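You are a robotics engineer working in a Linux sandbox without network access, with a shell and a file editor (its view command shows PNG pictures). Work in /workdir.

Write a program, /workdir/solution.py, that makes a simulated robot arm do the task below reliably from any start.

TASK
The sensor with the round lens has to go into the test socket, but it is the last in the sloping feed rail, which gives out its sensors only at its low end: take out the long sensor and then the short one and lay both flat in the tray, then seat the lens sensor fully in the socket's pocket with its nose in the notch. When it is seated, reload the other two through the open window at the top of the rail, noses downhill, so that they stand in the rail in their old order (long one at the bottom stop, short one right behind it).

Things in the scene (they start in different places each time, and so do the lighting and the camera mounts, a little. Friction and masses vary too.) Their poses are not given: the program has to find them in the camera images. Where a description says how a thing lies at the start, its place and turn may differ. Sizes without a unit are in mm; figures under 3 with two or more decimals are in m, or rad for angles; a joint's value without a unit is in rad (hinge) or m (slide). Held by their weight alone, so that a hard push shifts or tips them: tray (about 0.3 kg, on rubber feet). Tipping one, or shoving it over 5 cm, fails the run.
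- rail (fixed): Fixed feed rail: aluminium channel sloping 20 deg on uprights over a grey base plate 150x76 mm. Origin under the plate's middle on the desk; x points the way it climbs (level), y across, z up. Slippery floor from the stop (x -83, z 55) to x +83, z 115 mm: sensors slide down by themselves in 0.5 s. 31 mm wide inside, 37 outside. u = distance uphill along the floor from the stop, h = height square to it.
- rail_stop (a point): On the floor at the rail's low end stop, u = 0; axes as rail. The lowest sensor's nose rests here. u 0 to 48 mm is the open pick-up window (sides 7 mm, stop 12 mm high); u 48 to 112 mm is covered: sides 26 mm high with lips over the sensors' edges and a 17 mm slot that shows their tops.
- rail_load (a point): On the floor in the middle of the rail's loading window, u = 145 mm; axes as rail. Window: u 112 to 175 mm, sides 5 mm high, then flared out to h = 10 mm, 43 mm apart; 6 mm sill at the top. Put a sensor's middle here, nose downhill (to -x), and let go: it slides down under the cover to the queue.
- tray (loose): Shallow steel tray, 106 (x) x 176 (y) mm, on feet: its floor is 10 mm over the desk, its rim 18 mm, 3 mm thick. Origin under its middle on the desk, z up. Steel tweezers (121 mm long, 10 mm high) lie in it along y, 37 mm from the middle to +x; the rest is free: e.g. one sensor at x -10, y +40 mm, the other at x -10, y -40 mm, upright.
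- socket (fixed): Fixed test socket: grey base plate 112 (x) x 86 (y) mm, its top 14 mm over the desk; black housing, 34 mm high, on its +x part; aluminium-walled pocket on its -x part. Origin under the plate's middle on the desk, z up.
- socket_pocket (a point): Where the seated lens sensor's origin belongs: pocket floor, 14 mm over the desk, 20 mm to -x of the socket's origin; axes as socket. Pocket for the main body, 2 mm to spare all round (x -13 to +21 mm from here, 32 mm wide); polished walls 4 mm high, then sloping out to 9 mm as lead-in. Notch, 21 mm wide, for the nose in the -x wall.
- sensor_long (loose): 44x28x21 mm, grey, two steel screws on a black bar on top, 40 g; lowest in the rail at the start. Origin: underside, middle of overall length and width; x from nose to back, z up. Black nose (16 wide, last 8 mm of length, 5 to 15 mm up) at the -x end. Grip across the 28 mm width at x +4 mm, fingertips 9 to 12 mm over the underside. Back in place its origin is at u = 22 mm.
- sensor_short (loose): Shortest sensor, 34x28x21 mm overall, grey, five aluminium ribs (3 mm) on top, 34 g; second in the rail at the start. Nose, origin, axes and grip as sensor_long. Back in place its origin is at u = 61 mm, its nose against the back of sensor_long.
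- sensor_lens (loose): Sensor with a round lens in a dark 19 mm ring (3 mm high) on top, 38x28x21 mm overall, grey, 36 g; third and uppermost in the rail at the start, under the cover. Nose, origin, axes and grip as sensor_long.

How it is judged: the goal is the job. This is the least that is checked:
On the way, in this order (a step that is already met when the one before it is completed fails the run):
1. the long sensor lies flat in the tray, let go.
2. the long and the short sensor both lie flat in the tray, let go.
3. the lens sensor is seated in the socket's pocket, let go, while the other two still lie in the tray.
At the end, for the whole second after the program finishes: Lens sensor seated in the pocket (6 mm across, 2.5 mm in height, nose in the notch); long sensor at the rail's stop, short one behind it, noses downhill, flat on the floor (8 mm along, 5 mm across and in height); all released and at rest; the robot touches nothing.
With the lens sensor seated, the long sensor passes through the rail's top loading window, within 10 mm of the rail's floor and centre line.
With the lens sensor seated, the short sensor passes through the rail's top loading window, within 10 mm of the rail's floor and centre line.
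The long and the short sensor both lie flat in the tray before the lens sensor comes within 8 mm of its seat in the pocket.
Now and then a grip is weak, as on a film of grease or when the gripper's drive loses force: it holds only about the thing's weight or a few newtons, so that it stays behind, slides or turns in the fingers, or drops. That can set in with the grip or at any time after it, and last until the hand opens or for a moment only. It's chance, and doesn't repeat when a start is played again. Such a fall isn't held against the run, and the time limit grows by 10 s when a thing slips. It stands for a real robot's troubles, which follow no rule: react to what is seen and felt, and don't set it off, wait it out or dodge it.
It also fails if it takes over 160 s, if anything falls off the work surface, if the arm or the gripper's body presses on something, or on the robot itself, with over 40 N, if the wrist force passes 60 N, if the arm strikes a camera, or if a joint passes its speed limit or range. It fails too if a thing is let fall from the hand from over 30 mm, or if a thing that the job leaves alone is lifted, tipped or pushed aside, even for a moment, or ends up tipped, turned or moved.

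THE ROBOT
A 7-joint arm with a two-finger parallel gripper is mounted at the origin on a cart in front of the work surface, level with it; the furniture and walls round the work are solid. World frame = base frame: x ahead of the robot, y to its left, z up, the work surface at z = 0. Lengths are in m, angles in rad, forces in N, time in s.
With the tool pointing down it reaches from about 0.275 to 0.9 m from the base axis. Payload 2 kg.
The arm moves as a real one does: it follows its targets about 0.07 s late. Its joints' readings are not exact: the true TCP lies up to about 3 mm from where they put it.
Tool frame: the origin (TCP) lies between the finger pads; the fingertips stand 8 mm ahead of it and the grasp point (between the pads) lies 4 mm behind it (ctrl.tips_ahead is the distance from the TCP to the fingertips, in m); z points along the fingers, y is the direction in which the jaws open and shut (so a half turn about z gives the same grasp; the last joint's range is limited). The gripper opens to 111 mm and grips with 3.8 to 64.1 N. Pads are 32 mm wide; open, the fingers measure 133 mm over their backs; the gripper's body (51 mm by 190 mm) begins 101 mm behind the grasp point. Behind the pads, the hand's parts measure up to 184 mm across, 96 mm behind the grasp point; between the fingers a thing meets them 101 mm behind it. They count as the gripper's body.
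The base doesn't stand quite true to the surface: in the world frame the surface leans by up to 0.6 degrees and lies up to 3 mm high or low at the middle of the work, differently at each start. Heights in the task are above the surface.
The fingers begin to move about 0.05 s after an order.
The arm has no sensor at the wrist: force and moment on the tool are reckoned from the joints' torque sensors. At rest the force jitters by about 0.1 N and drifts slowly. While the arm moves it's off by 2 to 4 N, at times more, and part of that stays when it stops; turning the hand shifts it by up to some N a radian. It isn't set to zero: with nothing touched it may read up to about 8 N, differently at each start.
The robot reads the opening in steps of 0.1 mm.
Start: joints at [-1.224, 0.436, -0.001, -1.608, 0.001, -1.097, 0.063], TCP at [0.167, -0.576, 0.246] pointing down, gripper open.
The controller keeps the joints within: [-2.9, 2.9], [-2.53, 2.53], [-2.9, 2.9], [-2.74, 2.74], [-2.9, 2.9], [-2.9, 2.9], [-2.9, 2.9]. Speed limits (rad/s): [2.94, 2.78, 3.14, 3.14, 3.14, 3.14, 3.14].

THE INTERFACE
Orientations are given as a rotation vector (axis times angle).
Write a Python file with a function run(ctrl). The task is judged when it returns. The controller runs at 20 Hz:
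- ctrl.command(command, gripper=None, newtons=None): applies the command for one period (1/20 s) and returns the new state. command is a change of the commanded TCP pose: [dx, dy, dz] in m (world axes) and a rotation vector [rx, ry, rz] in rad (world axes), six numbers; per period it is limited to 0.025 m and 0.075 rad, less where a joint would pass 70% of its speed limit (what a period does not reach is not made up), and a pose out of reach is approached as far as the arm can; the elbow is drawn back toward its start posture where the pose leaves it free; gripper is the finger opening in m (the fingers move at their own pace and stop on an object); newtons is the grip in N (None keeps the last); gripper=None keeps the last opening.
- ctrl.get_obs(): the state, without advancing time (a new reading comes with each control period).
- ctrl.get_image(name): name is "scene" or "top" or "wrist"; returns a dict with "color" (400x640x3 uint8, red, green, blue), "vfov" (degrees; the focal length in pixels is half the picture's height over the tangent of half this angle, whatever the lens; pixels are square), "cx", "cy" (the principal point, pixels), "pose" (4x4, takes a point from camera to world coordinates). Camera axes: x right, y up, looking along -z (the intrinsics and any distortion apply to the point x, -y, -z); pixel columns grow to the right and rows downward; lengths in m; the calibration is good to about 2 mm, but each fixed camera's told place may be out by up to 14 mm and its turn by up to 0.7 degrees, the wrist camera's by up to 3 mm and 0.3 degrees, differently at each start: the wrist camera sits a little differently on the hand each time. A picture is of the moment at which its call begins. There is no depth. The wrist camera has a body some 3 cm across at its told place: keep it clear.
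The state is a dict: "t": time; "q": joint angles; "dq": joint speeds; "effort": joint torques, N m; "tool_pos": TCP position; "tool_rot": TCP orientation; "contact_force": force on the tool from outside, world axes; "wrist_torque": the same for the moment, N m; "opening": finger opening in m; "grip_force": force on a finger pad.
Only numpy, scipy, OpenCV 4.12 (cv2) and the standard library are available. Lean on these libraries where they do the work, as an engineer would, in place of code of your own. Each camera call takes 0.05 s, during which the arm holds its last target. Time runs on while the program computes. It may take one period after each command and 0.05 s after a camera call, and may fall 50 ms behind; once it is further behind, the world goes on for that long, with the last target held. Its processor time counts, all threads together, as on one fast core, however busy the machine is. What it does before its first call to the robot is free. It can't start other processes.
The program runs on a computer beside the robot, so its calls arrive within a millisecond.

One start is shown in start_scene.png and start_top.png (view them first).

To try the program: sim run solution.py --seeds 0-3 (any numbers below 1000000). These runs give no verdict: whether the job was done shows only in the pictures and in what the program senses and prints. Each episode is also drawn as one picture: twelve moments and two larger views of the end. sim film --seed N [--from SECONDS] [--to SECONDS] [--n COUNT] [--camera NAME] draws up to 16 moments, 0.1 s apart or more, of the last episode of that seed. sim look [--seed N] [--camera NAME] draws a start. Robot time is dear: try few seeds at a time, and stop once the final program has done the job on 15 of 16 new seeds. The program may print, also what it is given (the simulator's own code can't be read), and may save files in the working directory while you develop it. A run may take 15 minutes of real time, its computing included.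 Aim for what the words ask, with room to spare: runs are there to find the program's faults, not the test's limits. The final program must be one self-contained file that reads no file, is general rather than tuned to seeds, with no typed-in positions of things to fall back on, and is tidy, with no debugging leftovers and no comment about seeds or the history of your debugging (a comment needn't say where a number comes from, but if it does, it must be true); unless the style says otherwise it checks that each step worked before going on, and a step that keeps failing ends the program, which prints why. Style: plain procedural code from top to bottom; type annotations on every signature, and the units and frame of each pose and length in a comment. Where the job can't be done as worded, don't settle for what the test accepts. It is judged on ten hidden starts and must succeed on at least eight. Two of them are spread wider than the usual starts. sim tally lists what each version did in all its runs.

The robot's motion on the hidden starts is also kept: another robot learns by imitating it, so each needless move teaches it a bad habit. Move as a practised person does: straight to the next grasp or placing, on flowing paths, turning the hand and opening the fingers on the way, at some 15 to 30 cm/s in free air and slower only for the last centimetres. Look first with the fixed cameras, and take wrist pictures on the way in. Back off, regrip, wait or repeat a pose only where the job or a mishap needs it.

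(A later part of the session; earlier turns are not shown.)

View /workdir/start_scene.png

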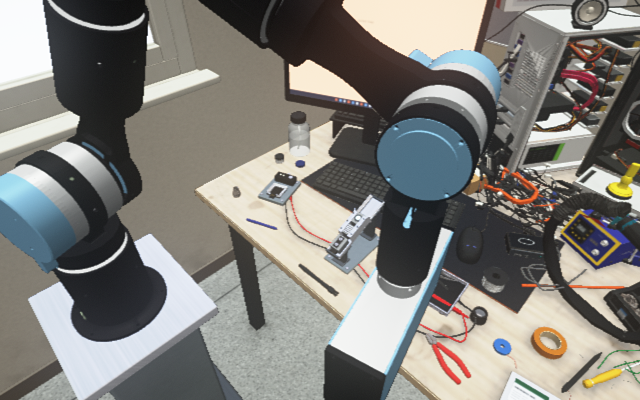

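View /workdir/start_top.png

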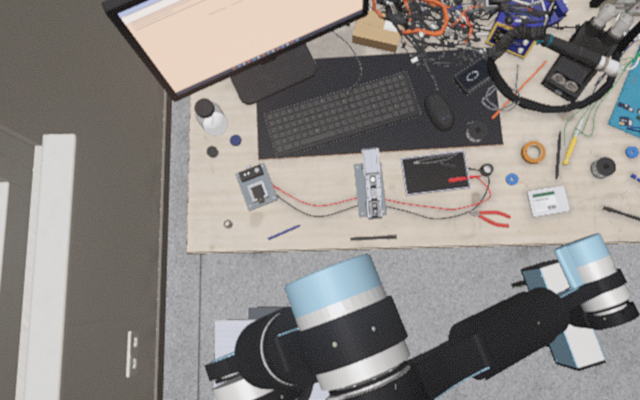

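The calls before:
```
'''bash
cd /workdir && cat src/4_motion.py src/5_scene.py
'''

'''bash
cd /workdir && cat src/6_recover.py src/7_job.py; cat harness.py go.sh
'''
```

```text

# ---------------------------------------------------------------- moving the arm

PERIOD = 0.05  # s
SPEED, ACCELERATION, TURN_RATE = 0.28, 0.9, 0.9  # m/s, m/s^2, rad/s, in free air
CREEP = 0.008  # m/s, when feeling for a surface
LIFT, ENTRY = 35 * MM, 42 * MM  # m, straight out of and into a place, along the fingers
GRIP = 12.0  # N; light enough that a sensor gives way in the fingers if it is set down hard
GAPE = 20 * MM  # m, by which the open fingers are wider than what they take
TOUCH = 4.0  # N, a rise in force along the fingers that means contact
PICTURE_AGE = 0.005  # s, about half a usual exposure
RESPONSE = np.array([-2, -5, -6, -4, 8, 28, 45, 29, 7]) / 100  # the last aims' shares in the TCP
DOWN = pose_of(turn=(np.pi, 0, 0))  # the tool pointing down, in a frame whose z is up


@dataclass
class Robot:
    """What is kept about the arm between periods; poses are in the world frame, m."""
    ctrl: Any
    state: dict[str, Any]
    aims: list[Array]  # where the tool was meant to be, period by period
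    sent: Array  # the target that the controller holds
    forces: list[Array] = field(default_factory=list)  # N, as read period by period
    trim: Array = field(default_factory=lambda: np.zeros(6))  # m and rad, added to the aim
    path: list[Array] = field(default_factory=list)  # the aims to come
    mount: Array = field(default_factory=lambda: np.eye(4))  # the wrist camera, tool frame
    last_stop: Array | None = None  # where the fingers last reached into something
    opening: float | None = None  # m, as ordered
    held_width: float | None = None  # m, between the fingers while they hold a sensor


class Mishap(Exception):
    """A step did not work; it may on another try."""


class GiveUp(Exception):
    """The job cannot go on."""


def tool_pose(robot: Robot) -> Array:
    """The tool's pose as the joints read it (world frame, m)."""
    return pose_of(robot.state["tool_pos"], robot.state["tool_rot"])


def backed_off(tool: Array, distance: float) -> Array:
    """A tool pose (any frame, m) drawn back along the fingers by a distance (m)."""
    return tool @ pose_of((0, 0, -distance))


def between(start: Array, end: Array, share: float) -> Array:
    """The pose this share of the way from one pose to another (same frame, m)."""
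    return changed(start, share * change(start, end))


def apart(first: Array, second: Array) -> float:
    """The distance (m) between the origins of two poses given in the same frame."""
    return float(np.linalg.norm(first[:3, 3] - second[:3, 3]))


def ease(share: Array) -> Array:
    """A rise from 0 to 1 with level ends."""
    share = np.clip(share, 0, 1)
    return share * share * (3 - 2 * share)


def bearing(pose: Array) -> float:
    """The direction (rad) in which a pose (world frame) lies from the robot's base."""
    return float(np.arctan2(pose[1, 3], pose[0, 3]))


def attitude(tool: Array) -> Array:
    """Yaw, pitch and roll (rad, world frame) from pointing down, on the wrist's side of its stop."""
    angles = Rotation.from_matrix((tool @ DOWN)[:3, :3]).as_euler("ZYX")
    angles[0] = (angles[0] - bearing(tool) + np.pi) % (2 * np.pi) - np.pi + bearing(tool)
    return angles


def step(robot: Robot, aim: Array) -> None:
    """Aim the tool at a pose (world frame, m) for one period, and trim off any unusual shortfall."""
    target = changed(aim, robot.trim)
    robot.state = robot.ctrl.command(change(robot.sent, target), robot.opening, GRIP)
    robot.sent = target
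    robot.aims.append(aim)
    robot.forces.append(robot.state["contact_force"])
    if robot.path:
        due = between(robot.aims[-2], robot.aims[-3], 0.3)
        due[:3, 3] = RESPONSE @ np.array(robot.aims[-len(RESPONSE):])[:, :3, 3]
        error = change(tool_pose(robot), due)
        speed = apart(aim, robot.aims[-9]) / (8 * PERIOD)  # m/s, of late
        usual = np.repeat([1.2 * MM, 0.006], 3) * (1 + min(speed / 0.06, 2.5))  # m and rad
        robot.trim += 0.2 * (error - error.clip(-usual, usual)) + 0.005 * error


def clears_rail(points: Array, rail: Array) -> bool:
    """Whether the hand, with a sensor in it, passes the rail at these TCP places (world, m)."""
    u, y, h = apply(np.linalg.inv(rail @ FLOOR), points).T / MM
    from_ends = np.linalg.norm(points[:, None, :2] - points[[0, -1], :2], axis=2).min(axis=1)  # m
    return not np.any((np.abs(y) < 65) & (u > -45) & (u < 220) & (h < 53) & (from_ends > 10 * MM))


def plan(start: Array, goal: Array, rail: Array, rise: float, descent: float) -> list[Array]:
    """Tool poses, one per period: out by rise (m), over in an arc, in by descent (m); world frame."""
    out, over = backed_off(start, rise)[:3, 3], backed_off(goal, descent)[:3, 3]
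    t = np.linspace(0, 1, 120)[:, None]
    bow = min(0.25 * np.linalg.norm((over - out)[:2]), 25 * MM)  # m, over the straight parts
    lowest = max(out[2] + bow * (rise > 0), over[2] + bow * (descent > 0))  # m, world height
    middle = (out + over) / 2 * (1, 1, 0)  # a long way would cut in close to the base: swing out
    cut = min(np.linalg.norm([out[:2], over[:2]], axis=1).mean(), 0.48) - np.linalg.norm(middle)  # m
    swerve = 4 * ease(t) * (1 - ease(t)) * max(cut, 0) * middle / np.linalg.norm(middle)
    for top in lowest + np.arange(0, 0.25, 0.01):
        first = out - start[:3, 2] * (top - out[2])
        second = over - goal[:3, 2] * (top - over[2])
        arc = (1 - t) ** 3 * out + 3 * t * (1 - t) * ((1 - t) * first + t * second) + t ** 3 * over
        if clears_rail(arc := arc + swerve, rail):
            break
    points = np.vstack([start[:3, 3], arc, goal[:3, 3]])
    angles = attitude(start) + ease(np.vstack([0, t, 1])) * (attitude(goal) - attitude(start))

    # Pace the path along its length (m), in which a turn counts as the way that takes as long.
    pieces = np.maximum(np.linalg.norm(np.diff(points, axis=0), axis=1),
                        np.linalg.norm(np.diff(angles, axis=0), axis=1) * SPEED / TURN_RATE)
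    way = np.r_[0, np.cumsum(pieces + 1e-9)]
    even, gap = np.linspace(0, way[-1], 200, retstep=True)
    track = make_interp_spline(way, np.c_[points, angles], k=1)(even)
    bends = np.linalg.norm(np.diff(track[:, :3], 2, axis=0), axis=1) / gap ** 2  # 1/m
    bends = gaussian_filter1d(np.pad(bends, 1, "edge"), 3) + 1e-6
    speeds = np.minimum(np.sqrt(ACCELERATION / bends), SPEED)
    speeds = np.minimum(speeds, np.minimum(0.04 + 10 * even, 0.012 + 5 * even[::-1]))
    for order in (range(1, len(even)), range(len(even) - 2, -1, -1)):
        for i in order:
            speeds[i] = min(speeds[i], np.sqrt(speeds[i - order.step] ** 2 + 2 * ACCELERATION * gap))
    times = np.r_[0, np.cumsum(2 * gap / (speeds[1:] + speeds[:-1]))]
    ticks = np.arange(-PERIOD, times[-1] + 3 * PERIOD, PERIOD).clip(0, times[-1])
    rows = make_interp_spline(times, track, k=1)(ticks)

    # Rounding the path off in time keeps the arm from swaying; its ends are then put back.
    smooth = gaussian_filter1d(rows, 2.2, axis=0, mode="nearest")
    smooth += np.linspace(rows[0] - smooth[0], rows[-1] - smooth[-1], len(rows))
    turns = Rotation.from_euler("ZYX", smooth[:, 3:]).as_rotvec()
    return [pose_of(place, turn) @ DOWN for place, turn in zip(smooth[1:, :3], turns[1:])]


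def bend(path: list[Array], goal: Array) -> list[Array]:
    """What is left of a path, led smoothly to a corrected goal (world frame, m)."""
    correction = change(path[-1], goal)
    size = np.linalg.norm(correction[:3]) + 0.1 * np.linalg.norm(correction[3:])  # m
    count = max(len(path), int(6 * np.sqrt(size / MM)))
    places = np.linspace(0, len(path) - 1, count)
    shares = ease(np.arange(1, count + 1) / (0.5 * count))
    return [changed(between(path[int(i)], path[int(np.ceil(i))], i % 1), share * correction)
            for i, share in zip(places, shares)]


def head_for(robot: Robot, goal: Array, rail: Array, descent: float = ENTRY) -> None:
    """Lay a path to a goal, or correct the one under way (world frame, m; descent in m)."""
    start = robot.aims[-1]
    ahead = seen_from(start, goal)
    if robot.path:
        robot.path = bend(robot.path, goal)
    elif np.linalg.norm(ahead[:2, 3]) < 5 * MM and np.linalg.norm(turn_of(ahead)) < 0.1:
        robot.path = plan(start, goal, rail, 0, 0)
    else:
        risen = LIFT if robot.last_stop is None else apart(start, robot.last_stop)  # m
        robot.path = plan(start, goal, rail, max(LIFT - risen, 0), descent)


def brake(robot: Robot) -> None:
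    """Drop the path and bring the arm to rest along the way it is going."""
    if robot.path:
        pace = change(robot.aims[-3], robot.aims[-1]) / 2
        robot.path = []
        for share in (0.75, 0.5, 0.25, 0.1, 0):
            step(robot, changed(robot.aims[-1], share * pace))


def check_grip(robot: Robot) -> None:
    """Raise a mishap if the fingers have closed on from the sensor they held."""
    if robot.held_width is not None and robot.state["opening"] < robot.held_width - 3 * MM:
        robot.opening, robot.held_width = robot.held_width + GAPE, None
        raise Mishap("it slipped out of the fingers")


def touched(robot: Robot) -> bool:
    """Whether something has just begun to press along the fingers; if so, stop and ease off."""
    tool = tool_pose(robot)
    if (np.median(robot.forces[-8:], axis=0) - robot.forces[-1]) @ tool[:3, 2] < TOUCH:
        return False
    robot.path = []
    overshoot = seen_from(tool, robot.aims[-1])[2, 3]  # m
    step(robot, backed_off(robot.aims[-1], overshoot + 0.7 * MM))
    return True


def follow(robot: Robot, short_of: float = 0.0) -> None:
    """Go along the path until this far (m) from its end, or until the hand meets something."""
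    while robot.path:
        points = np.array(robot.path)[:, :3, 3]
        to_go = np.linalg.norm(points - points[-1], axis=1).max()  # m
        if to_go < short_of:
            return
        step(robot, robot.path.pop(0))
        check_grip(robot)
        if to_go < 25 * MM and touched(robot):
            return


def creep(robot: Robot, depth: float) -> None:
    """Feel forward along the fingers until they meet something, by at most depth (m)."""
    start = robot.aims[-1]
    for travel in np.linspace(0, depth, int(depth / (CREEP * PERIOD)) + 2)[1:]:
        step(robot, backed_off(start, -travel))
        check_grip(robot)
        if touched(robot):
            return


def close_fingers(robot: Robot, width: float) -> None:
    """Grip, and check that the fingers press firmly on something of this width (m)."""
    robot.opening, robot.last_stop = 0.0, robot.aims[-1]
    for _ in range(12):
        before = robot.state["opening"]  # m
        step(robot, robot.aims[-1])
        if before - robot.state["opening"] < 0.3 * MM and robot.state["grip_force"] > GRIP / 2:
            if abs(robot.state["opening"] - width) < 3 * MM:
                robot.held_width = robot.state["opening"]
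                return
    open_fingers(robot, width + GAPE)
    raise Mishap("the fingers got no firm grip on it")


def lift_off(robot: Robot) -> None:
    """Start along the path with a sensor; if the grip is felt to fade, put it back and let go."""
    while apart(robot.aims[-1], robot.last_stop) < 4 * MM:
        step(robot, robot.path.pop(0))
        if robot.state["grip_force"] < GRIP / 2:
            robot.path = []
            for share in (0.2, 0.4, 0.6, 0.8):
                step(robot, between(robot.aims[-1], backed_off(robot.last_stop, MM), share))
            open_fingers(robot, robot.held_width + GAPE)
            raise Mishap("the grip went weak")


def open_fingers(robot: Robot, opening: float) -> None:
    """Let go, and wait until the fingers are well on their way to this opening (m)."""
    robot.opening, robot.held_width, robot.last_stop = opening, None, robot.aims[-1]
    for _ in range(15):
        step(robot, robot.aims[-1])
        if robot.state["opening"] > opening - 0.8 * GAPE:
            return


def view_of(image: dict[str, Any]) -> View:
    """A camera's answer as a view, at its told pose."""
    focal = image["color"].shape[0] / 2 / np.tan(np.radians(image["vfov"]) / 2)
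    return View(image["color"], image["pose"], focal, np.array([image["cx"], image["cy"]]), [])


def glance(robot: Robot) -> View:
    """A wrist picture in passing; the period it takes is shared between the steps round it."""
    earlier = tool_pose(robot)
    if len(robot.path) > 3:
        step(robot, between(robot.path.pop(0), robot.path.pop(0), 0.5))
    robot.state = robot.ctrl.get_obs()
    check_grip(robot)
    tool = between(tool_pose(robot), earlier, PICTURE_AGE / PERIOD)
    view = view_of(robot.ctrl.get_image("wrist"))._replace(camera=tool @ robot.mount)
    robot.aims.append(robot.aims[-1])
    return view._replace(hidden=[outline_of(view, tool, block)
                                 for block in hand_blocks(robot.state["opening"])])


def calibrate_wrist(robot: Robot) -> None:
    """Measure how the wrist camera sits on the hand from where it sees the open fingers."""
    spread = np.array([4 * MM, 4 * MM, 4 * MM, 0.002, 0.002, 0.004])  # m and rad, tool frame
    for _ in range(3):
        robot.state = robot.ctrl.get_obs()
        view = view_of(robot.ctrl.get_image("wrist"))
        agreement, tool, _ = fit_edges([view], [finger_edges(robot.state["opening"])],
                                    tool_pose(robot), spread, (10, 6, 3, 2, 1.5))
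        if agreement > 0.6:
            robot.mount = seen_from(tool, view.camera)
            return
    raise GiveUp("the wrist camera does not show the fingers")


# ---------------------------------------------------------------- keeping track of the scene

FIXTURES = ("rail", "socket", "tray")

# How far a pose may be out when it is measured: m along and rad about the thing's own x, y, z.
STANDING = np.array([9 * MM, 9 * MM, 3 * MM, 0.008, 0.008, 0.1])  # a fixture on the desk
DRIFT = np.array([4 * MM, 4 * MM, 0.5 * MM, 0.002, 0.002, 0.01])  # the same, from look to look
LYING = np.array([5 * MM, 5 * MM, 0.3 * MM, 0.005, 0.005, 0.1])  # a thing on a known floor
PINCHED = np.array([3 * MM, 0.5 * MM, 0.3 * MM, 0.005, 0.3, 0.01])  # a sensor in the fingers
LOOSE = np.array([8 * MM, 8 * MM, 8 * MM, 0.2, 0.2, 0.2])  # a sensor that fell

# The tool in the sensor's frame (m), fingertips just under 12 mm up. It leans a little toward the
# sensor's back, so that the wrist is not stretched straight at the rail's low end.
GRASP = pose_of((4.7 * MM, 0, 19.8 * MM), (0, np.radians(5), 0)) @ DOWN
CARRIED = MM * np.array([(-28, 20), (-15, 15), (-3, 21)])  # what a held sensor fills, tool frame, m


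@dataclass
class Scene:
    """Where things are thought to be."""
    poses: dict[str, Array]  # world frame, m: the fixtures, and the sensors lying outside the queue
    queue: list[str]  # the sensors in the rail, lowest first
    top: View  # the top camera's picture from the start
    measured: dict[str, Array]  # the fixtures that the wrist camera has seen, and their spreads


def shape_in(scene: Scene, name: str) -> Shape:
    """What a thing looks like at present."""
    return RAILS[tuple(scene.queue)] if name == "rail" else SHAPES[name]


def survey(view: View, shape: Shape) -> tuple[float, Array]:
    """Search the arm's reach for a thing standing on the desk: correlation, pose (world frame, m)."""
    small, found = halved(view), []
    for y in (-0.47, -0.15, 0.17):  # m, world frame: the middles of overlapping search tiles
        for yaw in np.radians(np.arange(-45, 46, 10)):
            found.append(match(small, shape, pose_of((0.5, y, 0), (0, 0, yaw)), 36))
    closer = [match(view, shape, pose @ pose_of(turn=(0, 0, yaw)), 4)
              for _, pose in sorted(found, key=SCORE)[-4:]
              for yaw in np.radians([-5, -2.5, 0, 2.5, 5])]
    return max(closer, key=SCORE)


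def look_around(ctrl: Any) -> Scene:
    """Find the rail, the socket and the tray with the top camera."""
    for _ in range(3):
        top = view_of(ctrl.get_image("top"))
        scene = Scene({}, ["long", "short", "lens"], top, {})
        for name in FIXTURES:
            score, pose = survey(top, shape_in(scene, name))
            if score > 0.5:
                scene.poses[name] = pose
        if len(scene.poses) == len(FIXTURES):
            return scene
    missing = " or the ".join(name for name in FIXTURES if name not in scene.poses)
    raise GiveUp(f"the top camera does not show the {missing}")


def measure_fixture(view: View, scene: Scene, name: str) -> None:
    """Correct a fixture's pose from a wrist picture, if it can be made out there."""
    shape, pose = shape_in(scene, name), scene.poses[name]
    found = Fit(0.0, pose, STANDING)
    if name in scene.measured:
        found = fit([view], shape, pose, np.hypot(scene.measured[name], DRIFT))
    if found.agreement < 0.8:  # start afresh, from a few heights lest a neighbouring edge is taken
        slid = match(view, shape, pose, 16 if scene.measured else 45)[1]
        turned = fit([view], shape, slid, LYING, reaches=(6, 4)).pose
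        sight = (view.camera - turned)[:3, 3]  # m, world frame
        afresh = max((fit([view], shape, pose_of(share * sight) @ turned, STANDING)
                      for share in (0, -0.01, 0.01)), key=SCORE)
        found = afresh if afresh.agreement > found.agreement + 0.08 else found
    LOG("fix", name, round(found.agreement, 2), FMT(found.pose), (found.spread / MM).round(1)[:3])
    if found.agreement < 0.45:
        return
    if not scene.measured:  # the top camera's error is much the same for all that it saw
        error = pose_of(change(pose, found.pose)[:3])
        scene.poses = {other: error @ scene.poses[other] for other in scene.poses}
        scene.top = scene.top._replace(camera=error @ scene.top.camera)
    scene.poses[name], scene.measured[name] = found.pose, found.spread


def sensor_near(view: View, name: str, pose: Array) -> Array | None:
    """A sensor's pose, if the picture shows it within a few mm of this one (world frame, m)."""
    score, pose = match(view, SHAPES[name], pose, 6, CASING)
    agreement, pose, _ = fit([view], SHAPES[name], pose, LYING, None, (2, 1.5, 1.5))
    LOG("near", name, round(score, 2), round(agreement, 2))
    return pose if score > 0.5 and score + agreement > 1.35 else None


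def sensor_in_hand(robot: Robot, view: View, name: str) -> tuple[float, Array]:
    """How well the held sensor's edges were made out, and its pose (tool frame, m)."""
    tool = view.camera @ np.linalg.inv(robot.mount)
    pose = match(view, SHAPES[name], tool @ np.linalg.inv(GRASP), 5, CASING)[1]
    agreement, pose, _ = fit([view], SHAPES[name], pose, PINCHED, None, (2, 1.5, 1.5))
    return agreement, seen_from(tool, pose)


def free_floor(view: View, rail: Array) -> float:
    """From where on uphill (u, m) the floor of the rail (world frame, m) is seen to be empty."""
    along = np.arange(170, 0, -1) * MM
    lines = np.stack(np.broadcast_arrays(along, MM * np.array([[-3], [0], [3]]), 0), axis=-1)
    light = sample(view.picture, project(view, apply(rail @ FLOOR, lines))).mean(axis=2).max(axis=0)
    dark = np.flatnonzero(light < 0.6 * np.percentile(light, 85))
    return float(along[dark[0]]) if len(dark) else 0.0
```

```text

# ---------------------------------------------------------------- when a sensor has gone astray

CENTRE = pose_of((2 * MM, 0, 10 * MM))  # a sensor's middle, its own frame, m
RESTS = [pose_of(turn=np.pi / 2 * np.array(axis)) for axis in  # the ways it can lie on a face
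         [(0, 0, 0), (1, 0, 0), (-1, 0, 0), (2, 0, 0), (0, 1, 0), (0, -1, 0)]]
LIKENESS = 45.0  # px, the least that a sensor must account for in a picture to be believed
ROLL = np.radians(50)  # rad: let go with the hand leaning so, a sensor tips onto its next face
WIND_UP = np.radians(20)  # rad: one that is upside down needs this much more, gained at the grip


def overlook(robot: Robot, scene: Scene, point: Array, aside: float = 0.0) -> View:
    """Go to a picture of a point (world frame, m) from above, this far (m) to its left."""
    frame = pose_of((max(point[0] - 35 * MM, 0.33), point[1] + aside, max(point[2] + 0.1, 0.13)))
    if abs(seen_from(scene.poses["rail"], frame)[1, 3]) < 0.11:
        frame[2, 3] = max(frame[2, 3], 0.18)  # m, well over the rail
    head_for(robot, frame @ DOWN, scene.poses["rail"], descent=0)
    follow(robot, 0.04)
    if robot.held_width is None:
        robot.opening = 0.11  # m: wide open, the fingers hide least
    follow(robot)
    view = glance(robot)
    for name in FIXTURES:
        if apart(frame, scene.poses[name]) < 0.28:
            measure_fixture(view, scene, name)
    return view


def desk_map(scene: Scene) -> tuple[Array, Array, Array]:
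    """The top picture without the fixtures, and masks in it of the desk and of its bare parts."""
    covered = np.zeros(scene.top.picture.shape, np.float32)
    for name in FIXTURES:
        covered = paint(scene.top, covered, shape_in(scene, name), scene.poses[name])
    gaps = cv2.distanceTransform(np.uint8(covered[..., 0] == 0), cv2.DIST_L2, 3)  # px
    colour = np.median(scene.top.picture[(gaps >= 4) & (gaps < 10)], axis=0)
    ratios = cv2.inpaint(scene.top.picture, np.uint8(gaps < 4), 3, cv2.INPAINT_TELEA) / colour
    smooth = cv2.blur(ratios, (3, 3))
    wood = (np.abs(smooth - 1).max(axis=2) < 0.2) & (np.ptp(smooth, axis=2) < 0.08) | (gaps < 4)
    _, patches, sizes, _ = cv2.connectedComponentsWithStats(np.uint8(wood), connectivity=4)
    wood = np.uint8(patches == 1 + np.argmax(sizes[1:, cv2.CC_STAT_AREA]))
    desk = cv2.fillConvexPoly(np.zeros_like(wood), cv2.convexHull(cv2.findNonZero(wood)), 1)
    return np.float32(ratios * DESK), cv2.erode(desk, np.ones((5, 5))), wood * (gaps > 0)


def expected_picture(view: View, scene: Scene) -> tuple[Array, Array]:
    """The picture, evened out to the shapes' colours, and what it would show with no stray sensor."""
    pixels = np.float32([(0, 0), (600, 0), (600, 300), (0, 300)])
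    points = np.array([unproject(view, pixel, 0) for pixel in pixels])  # m, world frame
    warp = cv2.getPerspectiveTransform(np.float32(project(scene.top, points)), pixels)
    expected, desk = (cv2.warpPerspective(each, warp, view.picture.shape[1::-1])
                      for each in desk_map(scene)[:2])
    expected[desk == 0] = 0
    for name in sorted(scene.poses, key=lambda name: (name == "rail", name in LENGTH)):
        expected = paint(view, expected, shape_in(scene, name), scene.poses[name])
    cover = MM * np.array([(50, 120), (-15, 15), (20, 26)])  # m, floor frame; a queue may be held back
    for outline in view.hidden + [outline_of(view, scene.poses["rail"] @ FLOOR, cover)]:
        cv2.fillConvexPoly(expected, outline.round().astype(np.int32), (0, 0, 0))
    plain = np.abs(expected - DESK).max(axis=2) < 25
    picture = np.float32(view.picture * (DESK / np.median(view.picture[plain], axis=0)))
    return picture, np.where(expected > 0, expected, picture)  # nothing is sought where it is 0


def odd_spots(view: View, picture: Array, expected: Array, near: Array) -> list[Array]:
    """The pixels round which the picture holds the most unexpected grey, near a point (world, m)."""
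    hues, expected_hues = (cv2.transform(each, LIGHT_AND_HUE) for each in (picture, expected))
    slack = np.ones((5, 5))
    excess = np.maximum(hues - cv2.dilate(expected_hues, slack),
                        cv2.erode(expected_hues, slack) - hues).max(axis=2)
    odd = np.clip((excess - 15) / 30, 0, 1) * (np.ptp(picture, axis=2) < 35)
    offsets = np.indices(odd.shape)[::-1] - project(view, near)[:, None, None]  # px
    odd = cv2.GaussianBlur(odd, (0, 0), 9) / (1 + (np.hypot(*offsets) / 200) ** 2)
    spots, least = [], 0.3 * odd.max()
    while len(spots) < 4 and odd.max() > least:
        spot = cv2.minMaxLoc(odd)[3]
        spots.append(np.array(spot))
        cv2.circle(odd, spot, 25, 0, -1)
    return spots


def surface_at(view: View, scene: Scene, pixel: Array) -> Array:
    """The surface (pose, world frame, m) under a sensor whose middle shows at this pixel."""
    rail, socket, tray = (scene.poses[name] for name in ("rail", "socket", "tray"))
    surfaces = [(rail @ FLOOR, (48, 112), 22, 26),  # frame; in it: x range, half width, height, mm
                (rail @ FLOOR, (-10, 48), 22, 7),
                (rail @ FLOOR, (112, 180), 22, 0), (socket, (20, 52), 33, 34),
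                (socket, (-56, 56), 43, 14), (tray, (-53, 53), 88, 10), (rail, (-75, 75), 38, 8),
                (rail, (-np.inf, np.inf), np.inf, 0)]
    for frame, (low, high), half_width, height in surfaces:
        x, y, _ = unproject(view._replace(camera=seen_from(frame, view.camera)), pixel,
                            height * MM + HEIGHT / 2) / MM
        if low < x < high and abs(y) < half_width:
            break
    return frame @ pose_of(MM * np.array([x, y, height]))


def resting(name: str, surface: Array, turn: Array) -> Array:
    """A sensor on a surface's origin (world frame, m), with this turn in the surface's frame."""
    pose = turn @ np.linalg.inv(CENTRE)
    return surface @ pose_of((0, 0, -apply(pose, SHAPES[name].corners)[..., 2].min())) @ pose


def explains(view: View, picture: Array, expected: Array, name: str, pose: Array) -> float:
    """How many pixels' worth of the unexpected a sensor at this pose (world, m) accounts for."""
    corner = project(view, (pose @ CENTRE)[:3, 3]).round() - 50  # px, of a window round it
    picture, expected = (sample(each, corner + np.indices((100, 100)).T) for each in (picture, expected))
    window = view._replace(centre=view.centre - corner)
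    paintings = [paint(window, expected, SHAPES[name], pose, glare) for glare in (-15, 10, 40, 80)]
    soft = np.array([cv2.GaussianBlur(each, (0, 0), 0.8) for each in [expected] + paintings])
    gaps = np.linalg.norm((soft - picture) @ LIGHT_AND_HUE.T, axis=3)
    misfits = np.minimum(gaps / 60, 1).sum(axis=(1, 2))
    return float(misfits[0] - misfits[1:].min())


def rating(view: View, picture: Array, expected: Array, name: str, pose: Array) -> float:
    """What a sensor at this pose (world frame, m) explains (px), less if its pattern is unlike."""
    likeness = match(view, SHAPES[name], pose, 0, ground_colour(view, expected, pose))[0]
    return explains(view, picture, expected, name, pose) * max(likeness, 0) ** 2


def spot_sensor(view: View, scene: Scene, name: str, near: Array) -> list[tuple[float, Array]]:
    """Rated guesses at a stray sensor's pose from one picture, best last (world frame, m)."""
    picture, expected = expected_picture(view, scene)
    guesses = []
    for pixel in odd_spots(view, picture, expected, near):
        surface = surface_at(view, scene, pixel)
        ground = ground_colour(view, expected, surface)
        for rest in RESTS:
            tries = [match(view, SHAPES[name], resting(name, surface, pose_of(turn=(0, 0, yaw)) @ rest),
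                           12, ground) for yaw in np.radians(np.arange(0, 360, 15))]
            for _, pose in sorted(tries, key=SCORE)[-3:]:
                for _ in range(2):
                    pose = fit([view], SHAPES[name], pose, LOOSE / 2, ground)[1]
                guesses.append((rating(view, picture, expected, name, pose), pose))
        if max(guesses, key=SCORE)[0] > 4 * LIKENESS:
            break
    return sorted(guesses, key=SCORE)


def ground_colour(view: View, expected: Array, pose: Array) -> Array:
    """The colour that prevails round a pose (world frame, m) in the expected picture."""
    around = project(view, pose[:3, 3]) + np.indices((9, 9)).T * 5 - 20  # px
    return np.median(sample(expected, around), axis=(0, 1))


def levelled(view: View, scene: Scene, name: str, pose: Array) -> Array:
    """The pose nearest to this one (world frame, m) in which a sensor lies flat on what is under it."""
    surface = surface_at(view, scene, project(view, (pose @ CENTRE)[:3, 3]))
    turn = pose_of(turn=turn_of(seen_from(surface, pose)))
    upmost = turn[:3, np.argmax(np.abs(turn[2, :3]))]
    righting = Rotation.align_vectors([(0, 0, np.sign(upmost[2]))], [upmost])[0].as_rotvec()
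    return resting(name, surface, pose_of(turn=righting) @ turn)


def pin_down(views: Sequence[View], scene: Scene, name: str,
             guesses: Sequence[Array]) -> tuple[float, Array]:
    """The best rated pose (world frame, m) from two views, given guesses from the first."""
    pictures = [expected_picture(view, scene) for view in views]
    results = []
    for guess in guesses:
        ground = ground_colour(views[0], pictures[0][1], guess)
        other = match(views[1], SHAPES[name], guess, 10, ground)[1]
        rays = np.array([(each @ CENTRE - view.camera)[:3, 3]
                         for each, view in zip((guess, other), views)])
        depth = np.linalg.lstsq(rays.T, change(guess, other)[:3], rcond=None)[0][0]
        crossed, flat = pose_of(depth * rays[0]) @ guess, levelled(views[0], scene, name, guess)
        upward = np.abs(flat[2, :3]) > 0.7
        on_surface = np.r_[np.where(upward, 0.3 * MM, 5 * MM), np.where(upward, 0.2, 0.005)]
        for pose, spread, favour in ((crossed, LOOSE, 1.0), (flat, on_surface, 1.1)):
            for _ in range(3):
                agreement, pose, _ = fit(views, SHAPES[name], pose, spread, ground)
            explained = np.mean([rating(view, *both, name, pose)
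                                 for view, both in zip(views, pictures)])
            sunk = apply(pose, SHAPES[name].corners)[..., 2].min() < -10 * MM
            results.append((0.0 if sunk else explained * favour * (1 + agreement) / 2, pose))
    return max(results, key=SCORE)


def search(robot: Robot, scene: Scene, name: str, near: Array, view: View) -> Array:
    """The pose of a sensor that was lost near a point (world frame, m), given a view over that."""
    for shift in ((0, 0, 0), (0, 0.1, 0), (0, -0.1, 0), (-0.06, 0, 0)):  # m, world frame
        if any(shift):
            view = overlook(robot, scene, near + shift)
        guesses = [pose for score, pose in spot_sensor(view, scene, name, near) if score > LIKENESS]
        if guesses:
            side = np.sign(guesses[-1][1, 3] - view.camera[1, 3])
            second = overlook(robot, scene, guesses[-1][:3, 3], side * 0.06)
            score, pose = pin_down([view, second], scene, name, guesses[-8:])
            LOG("found", round(score), FMT(pose), "up", pose[2, :3].round(2))
            KEEP((view, second, scene, name, near))
            if score > LIKENESS:
                return pose
    raise GiveUp(f"the {name} sensor was lost and cannot be found")


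def hand_fits(scene: Scene, tool: Array, width: float, sensor: str) -> bool:
    """Whether the hand, open round a sensor's width (m), has room at a tool pose (world frame, m)."""
    yaw, pitch, roll = attitude(tool)
    if abs(yaw - bearing(tool)) > 2.5 - min(1.5 * np.hypot(pitch, roll), 0.6):
        return False
    wrist = MM * np.array([((-50, 105), (-50, 50), (-400, -160))])  # with the camera, tool frame
    blocks = np.vstack([hand_blocks(width + GAPE), hand_blocks(width), wrist])
    for name in scene.poses.keys() - {sensor}:
        shape = RAILS[()] if name == "rail" else SHAPES[name]  # a stray may hold the queue back
        corners = apply(seen_from(tool, scene.poses[name]), shape.corners[:, :4])
        points = np.linspace(corners, np.roll(corners, 1, axis=1), 20).reshape(-1, 1, 3)
        if ((points > blocks[..., 0]) & (points < blocks[..., 1])).all(axis=2).any():
            return False
    return True


def spare_places(scene: Scene, near: Array) -> list[Array]:
    """Bare spots on the desk, roomy ones close to a point first (poses, world frame, m)."""
    pitch = 4 * MM  # m, of a grid over the arm's easy reach
    grid = np.stack(np.meshgrid(np.arange(0.3, 0.68, pitch), np.arange(-0.6, 0.3, pitch), 0),
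                    axis=-1)[:, :, 0]
    masks = [sample(mask, project(scene.top, grid), cv2.INTER_NEAREST) for mask in desk_map(scene)[1:]]
    from_edge, room = (cv2.distanceTransform(np.pad(mask, 1), cv2.DIST_L2, 3)[1:-1, 1:-1] * pitch
                       for mask in masks)  # m
    from_rail = np.abs(apply(np.linalg.inv(scene.poses["rail"]), grid)[..., 1])  # m
    merit = (np.minimum(room, 0.045) + 0.3 * np.minimum(from_edge, 0.1) + 0.02 * (from_rail > 0.135)
             - 0.03 * np.linalg.norm(grid - near, axis=2)) * (room > 28 * MM)
    places = []
    while len(places) < 20 and merit.max() > 0:
        column, row = cv2.minMaxLoc(merit)[3]
        cv2.circle(merit, (column, row), 10, 0, -1)
        place = pose_of(grid[row, column] + (0, 0, scene.poses["rail"][2, 3]))
        places.append(place @ pose_of(turn=(0, 0, bearing(place))))
    return places


def rehandlings(name: str, pose: Array) -> list[tuple[Array, float, Array]]:
    """Ways to take a sensor at this pose (world frame, m) and lay it down better, best first.

    Each is the tool (sensor frame, m), the width gripped (m) and the turn (in the frame of a
    spare place) with which the sensor is let go.
    """
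    x, y, z = axes = np.eye(3)
    extent = np.array([LENGTH[name], WIDTH, HEIGHT])  # m
    index = np.argmax(np.abs(pose[2, :3]))
    up = axes[index] * np.sign(pose[2, index])  # sensor frame
    upright, upside_down = up @ z > 0, up @ z < 0
    roll_axes = [] if upright else [x, -x] if upside_down else [np.cross(up, z)]
    grips = [(sign * axis, sign) for axis in roll_axes for sign in (1, -1)]
    grips += [(sign * axis, 0) for axis in (y, x, z) if axis @ up == 0 for sign in (1, -1)]
    rated = []
    for (jaws, lean), higher, aside in product(grips, (0, 7 * MM), (0, 8 * MM, -8 * MM)):
        if (lean and (higher or aside)) or (higher and jaws @ x and up @ z):
            continue  # a roll needs the plain grip, and a high one would miss the nose
        middle = np.array([0 if jaws @ x or up @ x else 4 * MM, 0, HEIGHT / 2])  # m, sensor frame
        tips = pose_of(middle + up * ((9 if upright else 12) * MM + higher - extent[index] / 2))
        tips[:3, :3] = np.c_[np.cross(up, jaws), jaws, -up]
        grasp = backed_off(tips @ pose_of((aside, 0, 0), (0, lean * WIND_UP * upside_down, 0)), 8 * MM)
        sideways = np.pi / 2 - 0.2 * lean  # rad: the hand leans across the arm, a little outward
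< truncated lines 254-270 >
...Robot, scene: Scene, name: str, grasp: Array, width: float) -> None:
    """Feel the way onto a stray sensor and grip it: the tool (sensor frame, m), the width (m)."""
    robot.opening = width + GAPE
    head_for(robot, backed_off(scene.poses[name] @ grasp, 12 * MM), scene.poses["rail"])
    follow(robot)
    creep(robot, 12 * MM)
    close_fingers(robot, width)


def lay_out(robot: Robot, scene: Scene, name: str) -> None:
    """Move a sensor that cannot be taken as it lies to a bare spot, rolling it toward upright."""
    pose = scene.poses[name]
    ways = [(grasp, width, turn) for grasp, width, turn in rehandlings(name, pose)
            if hand_fits(scene, pose @ grasp, width, name)]
    for (grasp, width, turn), place in product(ways, spare_places(scene, pose[:3, 3])):
        tool = resting(name, place, turn) @ grasp
        if arm_has_room(tool) and hand_fits(scene, tool, width, name):
            LOG("lay out", FMT(pose @ grasp @ DOWN), FMT(tool @ DOWN), width)
            take_stray(robot, scene, name, grasp, width)
            del scene.poses[name]
            feel_down(robot, scene, tool, 8 * MM)
            view = overlook(robot, scene, place[:3, 3])
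            scene.poses[name] = search(robot, scene, name, place[:3, 3], view)
            return
    raise GiveUp(f"the {name} sensor lies where the fingers cannot reach it")


def arm_has_room(tool: Array) -> bool:
    """Whether the wrist of a leaning tool (world frame, m) keeps away from the wall and the back."""
    x, y, _ = backed_off(tool, 0.35)[:3, 3]  # m, world frame
    return bool(tool[2, 2] < -0.9 or (x < 0.63 and -0.75 < y < 0.1))


def retrieve(robot: Robot, scene: Scene, name: str) -> None:
    """Get the usual grip on a stray sensor, laying it out first if need be."""
    for _ in range(5):
        tool = scene.poses[name] @ GRASP
        if tool[2, 2] < -0.7 and hand_fits(scene, tool, WIDTH, name):
            take_stray(robot, scene, name, GRASP, WIDTH)
            return
        lay_out(robot, scene, name)
    raise GiveUp(f"the {name} sensor cannot be stood upright")


# ---------------------------------------------------------------- the job

TRIES = 5  # for each move of a sensor
CLEARANCE = {"tray": 1.5 * MM, "socket": 2 * MM, "rail": 2.5 * MM}  # m, under a sensor when let go
LOAD = FLOOR @ pose_of((145 * MM, 0, 0))  # a sensor in the loading window, rail frame, m
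WITHDRAWN = FLOOR @ pose_of((105 * MM, 0, 100 * MM)) @ DOWN  # the tool at the end, rail frame, m


def sensor_pose(scene: Scene, name: str) -> Array:
    """Where a sensor is, in the rail or out of it (world frame, m)."""
    if name in scene.queue:
        return scene.poses["rail"] @ FLOOR @ queue_poses(scene.queue)[scene.queue.index(name)]
    return scene.poses[name]


def take(robot: Robot, scene: Scene, name: str) -> None:
    """Go to a sensor at the rail's stop or in the tray, looking on the way in, and grip it."""
    robot.opening = WIDTH + GAPE
    for distance in (0.16, 0.08, 0.03) if "rail" not in scene.measured else (0.03,):  # m, from the grasp
        head_for(robot, sensor_pose(scene, name) @ GRASP, scene.poses["rail"])
        follow(robot, distance)
        view = glance(robot)
        if name in scene.queue:
            measure_fixture(view, scene, "rail")
        if "rail" not in scene.measured and distance < 0.1:
            raise Mishap("the rail does not show where it should be")
    pose = sensor_near(view, name, sensor_pose(scene, name))
    if pose is None:
        raise Mishap("it does not show where it should be")
    if name not in scene.queue:
        scene.poses[name] = pose
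    head_for(robot, sensor_pose(scene, name) @ GRASP, scene.poses["rail"])
    follow(robot)
    close_fingers(robot, WIDTH)
    LOG("grip", FMT(seen_from(sensor_pose(scene, name) @ GRASP, tool_pose(robot))))


def put(robot: Robot, scene: Scene, name: str, fixture: str, place: Array, doubt: float) -> None:
    """Carry the held sensor to a place (pose in a fixture's frame, m) and let it go there.

    doubt: how much lower (m) than usual it may hang in the fingers.
    """
    gripped = sensor_in_hand(robot, glance(robot), name)[1] @ GRASP  # tool frame, m
    head_for(robot, scene.poses[fixture] @ place @ GRASP, scene.poses["rail"])
    lift_off(robot)
    for distance in (0.085, 0.028):  # m, from the place
        follow(robot, distance)
        view = glance(robot)
        agreement, held = sensor_in_hand(robot, view, name)
        slid, turned = np.abs(change(gripped, held @ GRASP)[[0, 4]])  # m, rad
        carried = outline_of(view, view.camera @ np.linalg.inv(robot.mount), CARRIED)
        measure_fixture(view._replace(hidden=view.hidden + [carried]), scene, fixture)
        LOG("hand", round(agreement, 2), round(slid / MM, 2), round(turned, 3))
        if agreement < 0.55 or slid > 4 * MM or turned > 0.25:
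            doubt = 20 * MM
        elif slid > 0.8 * MM or turned > 0.07:
            doubt = max(doubt, 3 * MM + 3 * slid + 25 * MM * turned)
        off_centre = np.clip((held @ GRASP)[0, 3], -2 * MM, 2 * MM)  # m, along the tool's x
        goal = place @ GRASP @ pose_of((-off_centre, 0, -CLEARANCE[fixture]))  # fixture frame, m
        head_for(robot, backed_off(scene.poses[fixture] @ goal, doubt), scene.poses["rail"])
    if fixture not in scene.measured:
        raise Mishap(f"the {fixture} does not show where it should be")
    if doubt >= 20 * MM and fixture != "tray":
        brake(robot)
        for spare in spare_places(scene, robot.state["tool_pos"]):
            if hand_fits(scene, spare @ GRASP, WIDTH, name):
                feel_down(robot, scene, spare @ GRASP, doubt)
                raise Mishap("it turned in the fingers")
    if doubt:
        print(f"The {name} sensor may sit askew in the fingers: setting it down by touch.")
        feel_down(robot, scene, scene.poses[fixture] @ goal, doubt)
    else:
        follow(robot)
        open_fingers(robot, WIDTH + GAPE)
    LOG("let go", FMT(seen_from(scene.poses[fixture] @ goal, tool_pose(robot))))


def lies_at(scene: Scene, pose: Array, fixture: str, place: Array) -> bool:
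    """Whether a sensor's pose (world frame, m) is as good as a place (a fixture's frame, m)."""
    error = seen_from(scene.poses[fixture] @ place, pose)
    across, height, angle = (12 * MM, 4 * MM, 0.25) if fixture == "tray" else (3 * MM, 2 * MM, 0.13)
    return bool(np.abs(error[:2, 3]).max() < across and abs(error[2, 3]) < height
                and np.linalg.norm(turn_of(error)) < angle)


def check_put(robot: Robot, scene: Scene, name: str, fixture: str, place: Array) -> None:
    """While the hand rises, check that the sensor took its place (a fixture's frame, m)."""
    while apart(robot.aims[-1], robot.last_stop) < 20 * MM and len(robot.path) > 4:
        step(robot, robot.path.pop(0))
    view = glance(robot)
    if fixture == "rail":
        LOG("floor", free_floor(view, scene.poses["rail"]))
        if free_floor(view, scene.poses["rail"]) > 115 * MM:
            raise Mishap("it did not slide under the rail's cover")
        scene.queue.append(name)
        return
    measure_fixture(view, scene, fixture)
    pose = sensor_near(view, name, scene.poses[fixture] @ place)
    LOG("lies", pose is not None and FMT(seen_from(scene.poses[fixture] @ place, pose)))
    if pose is None or not lies_at(scene, pose, fixture, place):
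        raise Mishap(f"it does not lie right in the {fixture}")
    scene.poses[name] = pose


def queued(view: View, scene: Scene, queue: Sequence[str]) -> bool:
    """Whether a picture of the whole rail shows just these sensors in it, the first at the stop."""
    lowest = scene.poses["rail"] @ FLOOR @ queue_poses(queue)[0]
    end = sum(LENGTH[name] for name in queue)  # m, from the stop
    LOG("floor", free_floor(view, scene.poses["rail"]), end)
    return (sensor_near(view, queue[0], lowest) is not None
            and abs(free_floor(view, scene.poses["rail"]) - end) < 5 * MM)


def view_rail(robot: Robot, scene: Scene) -> View:
    """Withdraw to where the whole rail is in sight, and take a picture."""
    head_for(robot, scene.poses["rail"] @ WITHDRAWN, scene.poses["rail"], descent=0)
    follow(robot)
    view = glance(robot)
    measure_fixture(view, scene, "rail")
    return view


def forget(scene: Scene, name: str) -> None:
    """Strike a sensor from where it was."""
    scene.queue = [other for other in scene.queue if other != name]
    scene.poses.pop(name, None)


def sighting(view: View, name: str, likely: Sequence[Array]) -> Array | None:
    """A sensor's pose, if the picture shows it at one of these (world frame, m)."""
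    for guess in likely:
        pose = sensor_near(view, name, guess) if apart(view.camera, guess) < 0.4 else None
        if pose is not None and apart(pose, guess) < 3 * MM:
            return pose
    return None


def find_again(robot: Robot, scene: Scene, name: str, likely: Sequence[Array],
               reloading: bool) -> bool:
    """Enter where a sensor is after a mishap; whether it is at none of the likely poses (world, m)."""
    rail, lost_at = scene.poses["rail"], tool_pose(robot)
    over_rail = abs(seen_from(rail, lost_at)[1, 3]) < 25 * MM
    below = np.r_[lost_at[:2, 3], lost_at[2, 3] - 50 * MM if over_rail else 0]  # m, world frame
    forget(scene, name)
    for _ in range(10):  # the fingers hide it until they have opened
        if robot.state["opening"] < robot.opening - 5 * MM:
            step(robot, robot.aims[-1])
    pose = sighting(glance(robot), name, likely)
    if pose is None and reloading and apart(lost_at, rail @ LOAD) < 0.1:
        if queued(view_rail(robot, scene), scene, scene.queue + [name]):
            scene.queue.append(name)
            return False
    if pose is None:
        view = overlook(robot, scene, below)
        pose = sighting(view, name, likely)
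        if pose is None:
            scene.poses[name] = search(robot, scene, name, below, view)
            return True
    if lies_at(scene, pose, "rail", FLOOR @ queue_poses([name])[0]):
        scene.queue.insert(0, name)
    else:
        scene.poses[name] = pose
    return False


def transfer(robot: Robot, scene: Scene, name: str, fixture: str, place: Array,
             then: str | None) -> None:
    """Move a sensor to a place (a fixture's frame, m), and set off for the next sensor, if any."""
    strayed = False
    for _ in range(TRIES):
        try:
            if robot.held_width is None:
                was = sensor_pose(scene, name)
                if strayed:
                    retrieve(robot, scene, name)
                else:
                    take(robot, scene, name)
                was = sensor_pose(scene, name)
                forget(scene, name)
            put(robot, scene, name, fixture, place, doubt=6 * MM if strayed else 0.0)
            if then:
                head_for(robot, sensor_pose(scene, then) @ GRASP, scene.poses["rail"])
            else:
                head_for(robot, scene.poses["rail"] @ WITHDRAWN, scene.poses["rail"], descent=0)
            check_put(robot, scene, name, fixture, place)
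            return
        except Mishap as mishap:
            reason = f"moving the {name} sensor to the {fixture}, {mishap}"
            print(f"At {robot.state['t']:.1f} s, {reason}.")
        brake(robot)
        if "rail" not in scene.measured or robot.held_width is not None:
            unseen = "rail" if "rail" not in scene.measured else fixture
            measure_fixture(overlook(robot, scene, scene.poses[unseen][:3, 3]), scene, unseen)
            continue
        reloading = fixture == "rail"
        likely = [was] * (not strayed) + [scene.poses[fixture] @ place] * (not reloading)
        strayed = find_again(robot, scene, name, likely, reloading)
        if name in scene.queue if reloading else lies_at(scene, sensor_pose(scene, name), fixture, place):
            return
    raise GiveUp(f"{TRIES} tries failed; in the last, {reason}")


def run(ctrl: Any) -> None:
    """Do the job."""
    cv2.setNumThreads(1)
    state = ctrl.get_obs()
    start = pose_of(state["tool_pos"], state["tool_rot"])  # world frame, m
    robot = Robot(ctrl, state, [start] * len(RESPONSE), start)
    try:
        scene = look_around(ctrl)
        calibrate_wrist(robot)

        # The long sensor gets the tray's far half, so that the short one need not pass over it.
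        far = -np.sign(seen_from(scene.poses["tray"], scene.poses["rail"])[1, 3])
        far_half = pose_of((-10 * MM, far * 35 * MM, 10 * MM))  # tray frame, m
        near_half = pose_of((-10 * MM, -far * 35 * MM, 10 * MM))  # tray frame, m

        transfer(robot, scene, "long", "tray", far_half, then="short")
        transfer(robot, scene, "short", "tray", near_half, then="lens")
        transfer(robot, scene, "lens", "socket", POCKET, then="long")
        transfer(robot, scene, "long", "rail", LOAD, then="short")
        transfer(robot, scene, "short", "rail", LOAD, then=None)
        if not any(queued(view_rail(robot, scene), scene, scene.queue) for _ in range(3)):
            raise GiveUp("the reloaded sensors are not seen to stand at the rail's stop")
        print("Done: the lens sensor is seated and the rail is reloaded.")
    except (GiveUp, Mishap) as reason:
        print(f"Stopped: {reason}.")

import copy
_T=[0];_K=[]
def LOG(*a): print('  %.2f'%_T[0],*a)
def FMT(p): return f"{(p[:3,3]*1000).round(1)} {np.degrees(turn_of(p)).round(1)}"
def KEEP(x): _K.append((tuple(x[0]),tuple(x[1]),copy.deepcopy((x[2].poses,x[2].queue,tuple(x[2].top),x[2].measured)),x[3],x[4]))
DROPS={}   # grip number -> periods after closing at which the harness opens the fingers
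_N=[0,0];_tr=transfer
def transfer(*a,**k):
    _N[1]+=1;_N[0]=_N[1];return _tr(*a,**k)
_run=run
def run(ctrl):
    import pickle,time,traceback
    _N[1]=0;_K.clear();log=[];ims=[];st=dict(n=0,k=0,g=None)
    class W:
        tips_ahead=ctrl.tips_ahead
        def get_obs(s): return ctrl.get_obs()
        def command(s,c,gripper=None,newtons=None):
            if gripper==0 and st['g']!=0: st['k']=0;st['n']=_N[0];_N[0]=0
            st['g']=gripper;st['k']+=1
            if gripper==0 and 0<=st['k']-DROPS.get(st['n'],1e9)<3: gripper=.032
            o=ctrl.command(c,gripper,newtons);log.append((o,np.array(c),gripper));_T[0]=o['t'];return o
        def get_image(s,n):
            o=ctrl.get_obs();im=ctrl.get_image(n);ims.append(dict(im,obs=o,name=n));return im
    np.set_printoptions(suppress=True)
    try:_run(W())
    except BaseException: print(traceback.format_exc())
    f='data/r_%d.pkl'%(time.time()*1e3%1e9);print(f);pickle.dump((log,ims),open(f,'wb'))
    if _K: pickle.dump(_K,open(f.replace('r_','k_'),'wb'))
#!/bin/bash
# usage: go.sh seeds [drops]
cd /workdir; cat src/*.py harness.py > dev.py; [ -n "$2" ] && echo "DROPS=$2" >> dev.py
sim run dev.py --seeds $1 > out.txt; cat out.txt >> all_runs.txt; cat out.txt; python3 fo.py $(grep -o 'data/r_.*pkl' out.txt)
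```

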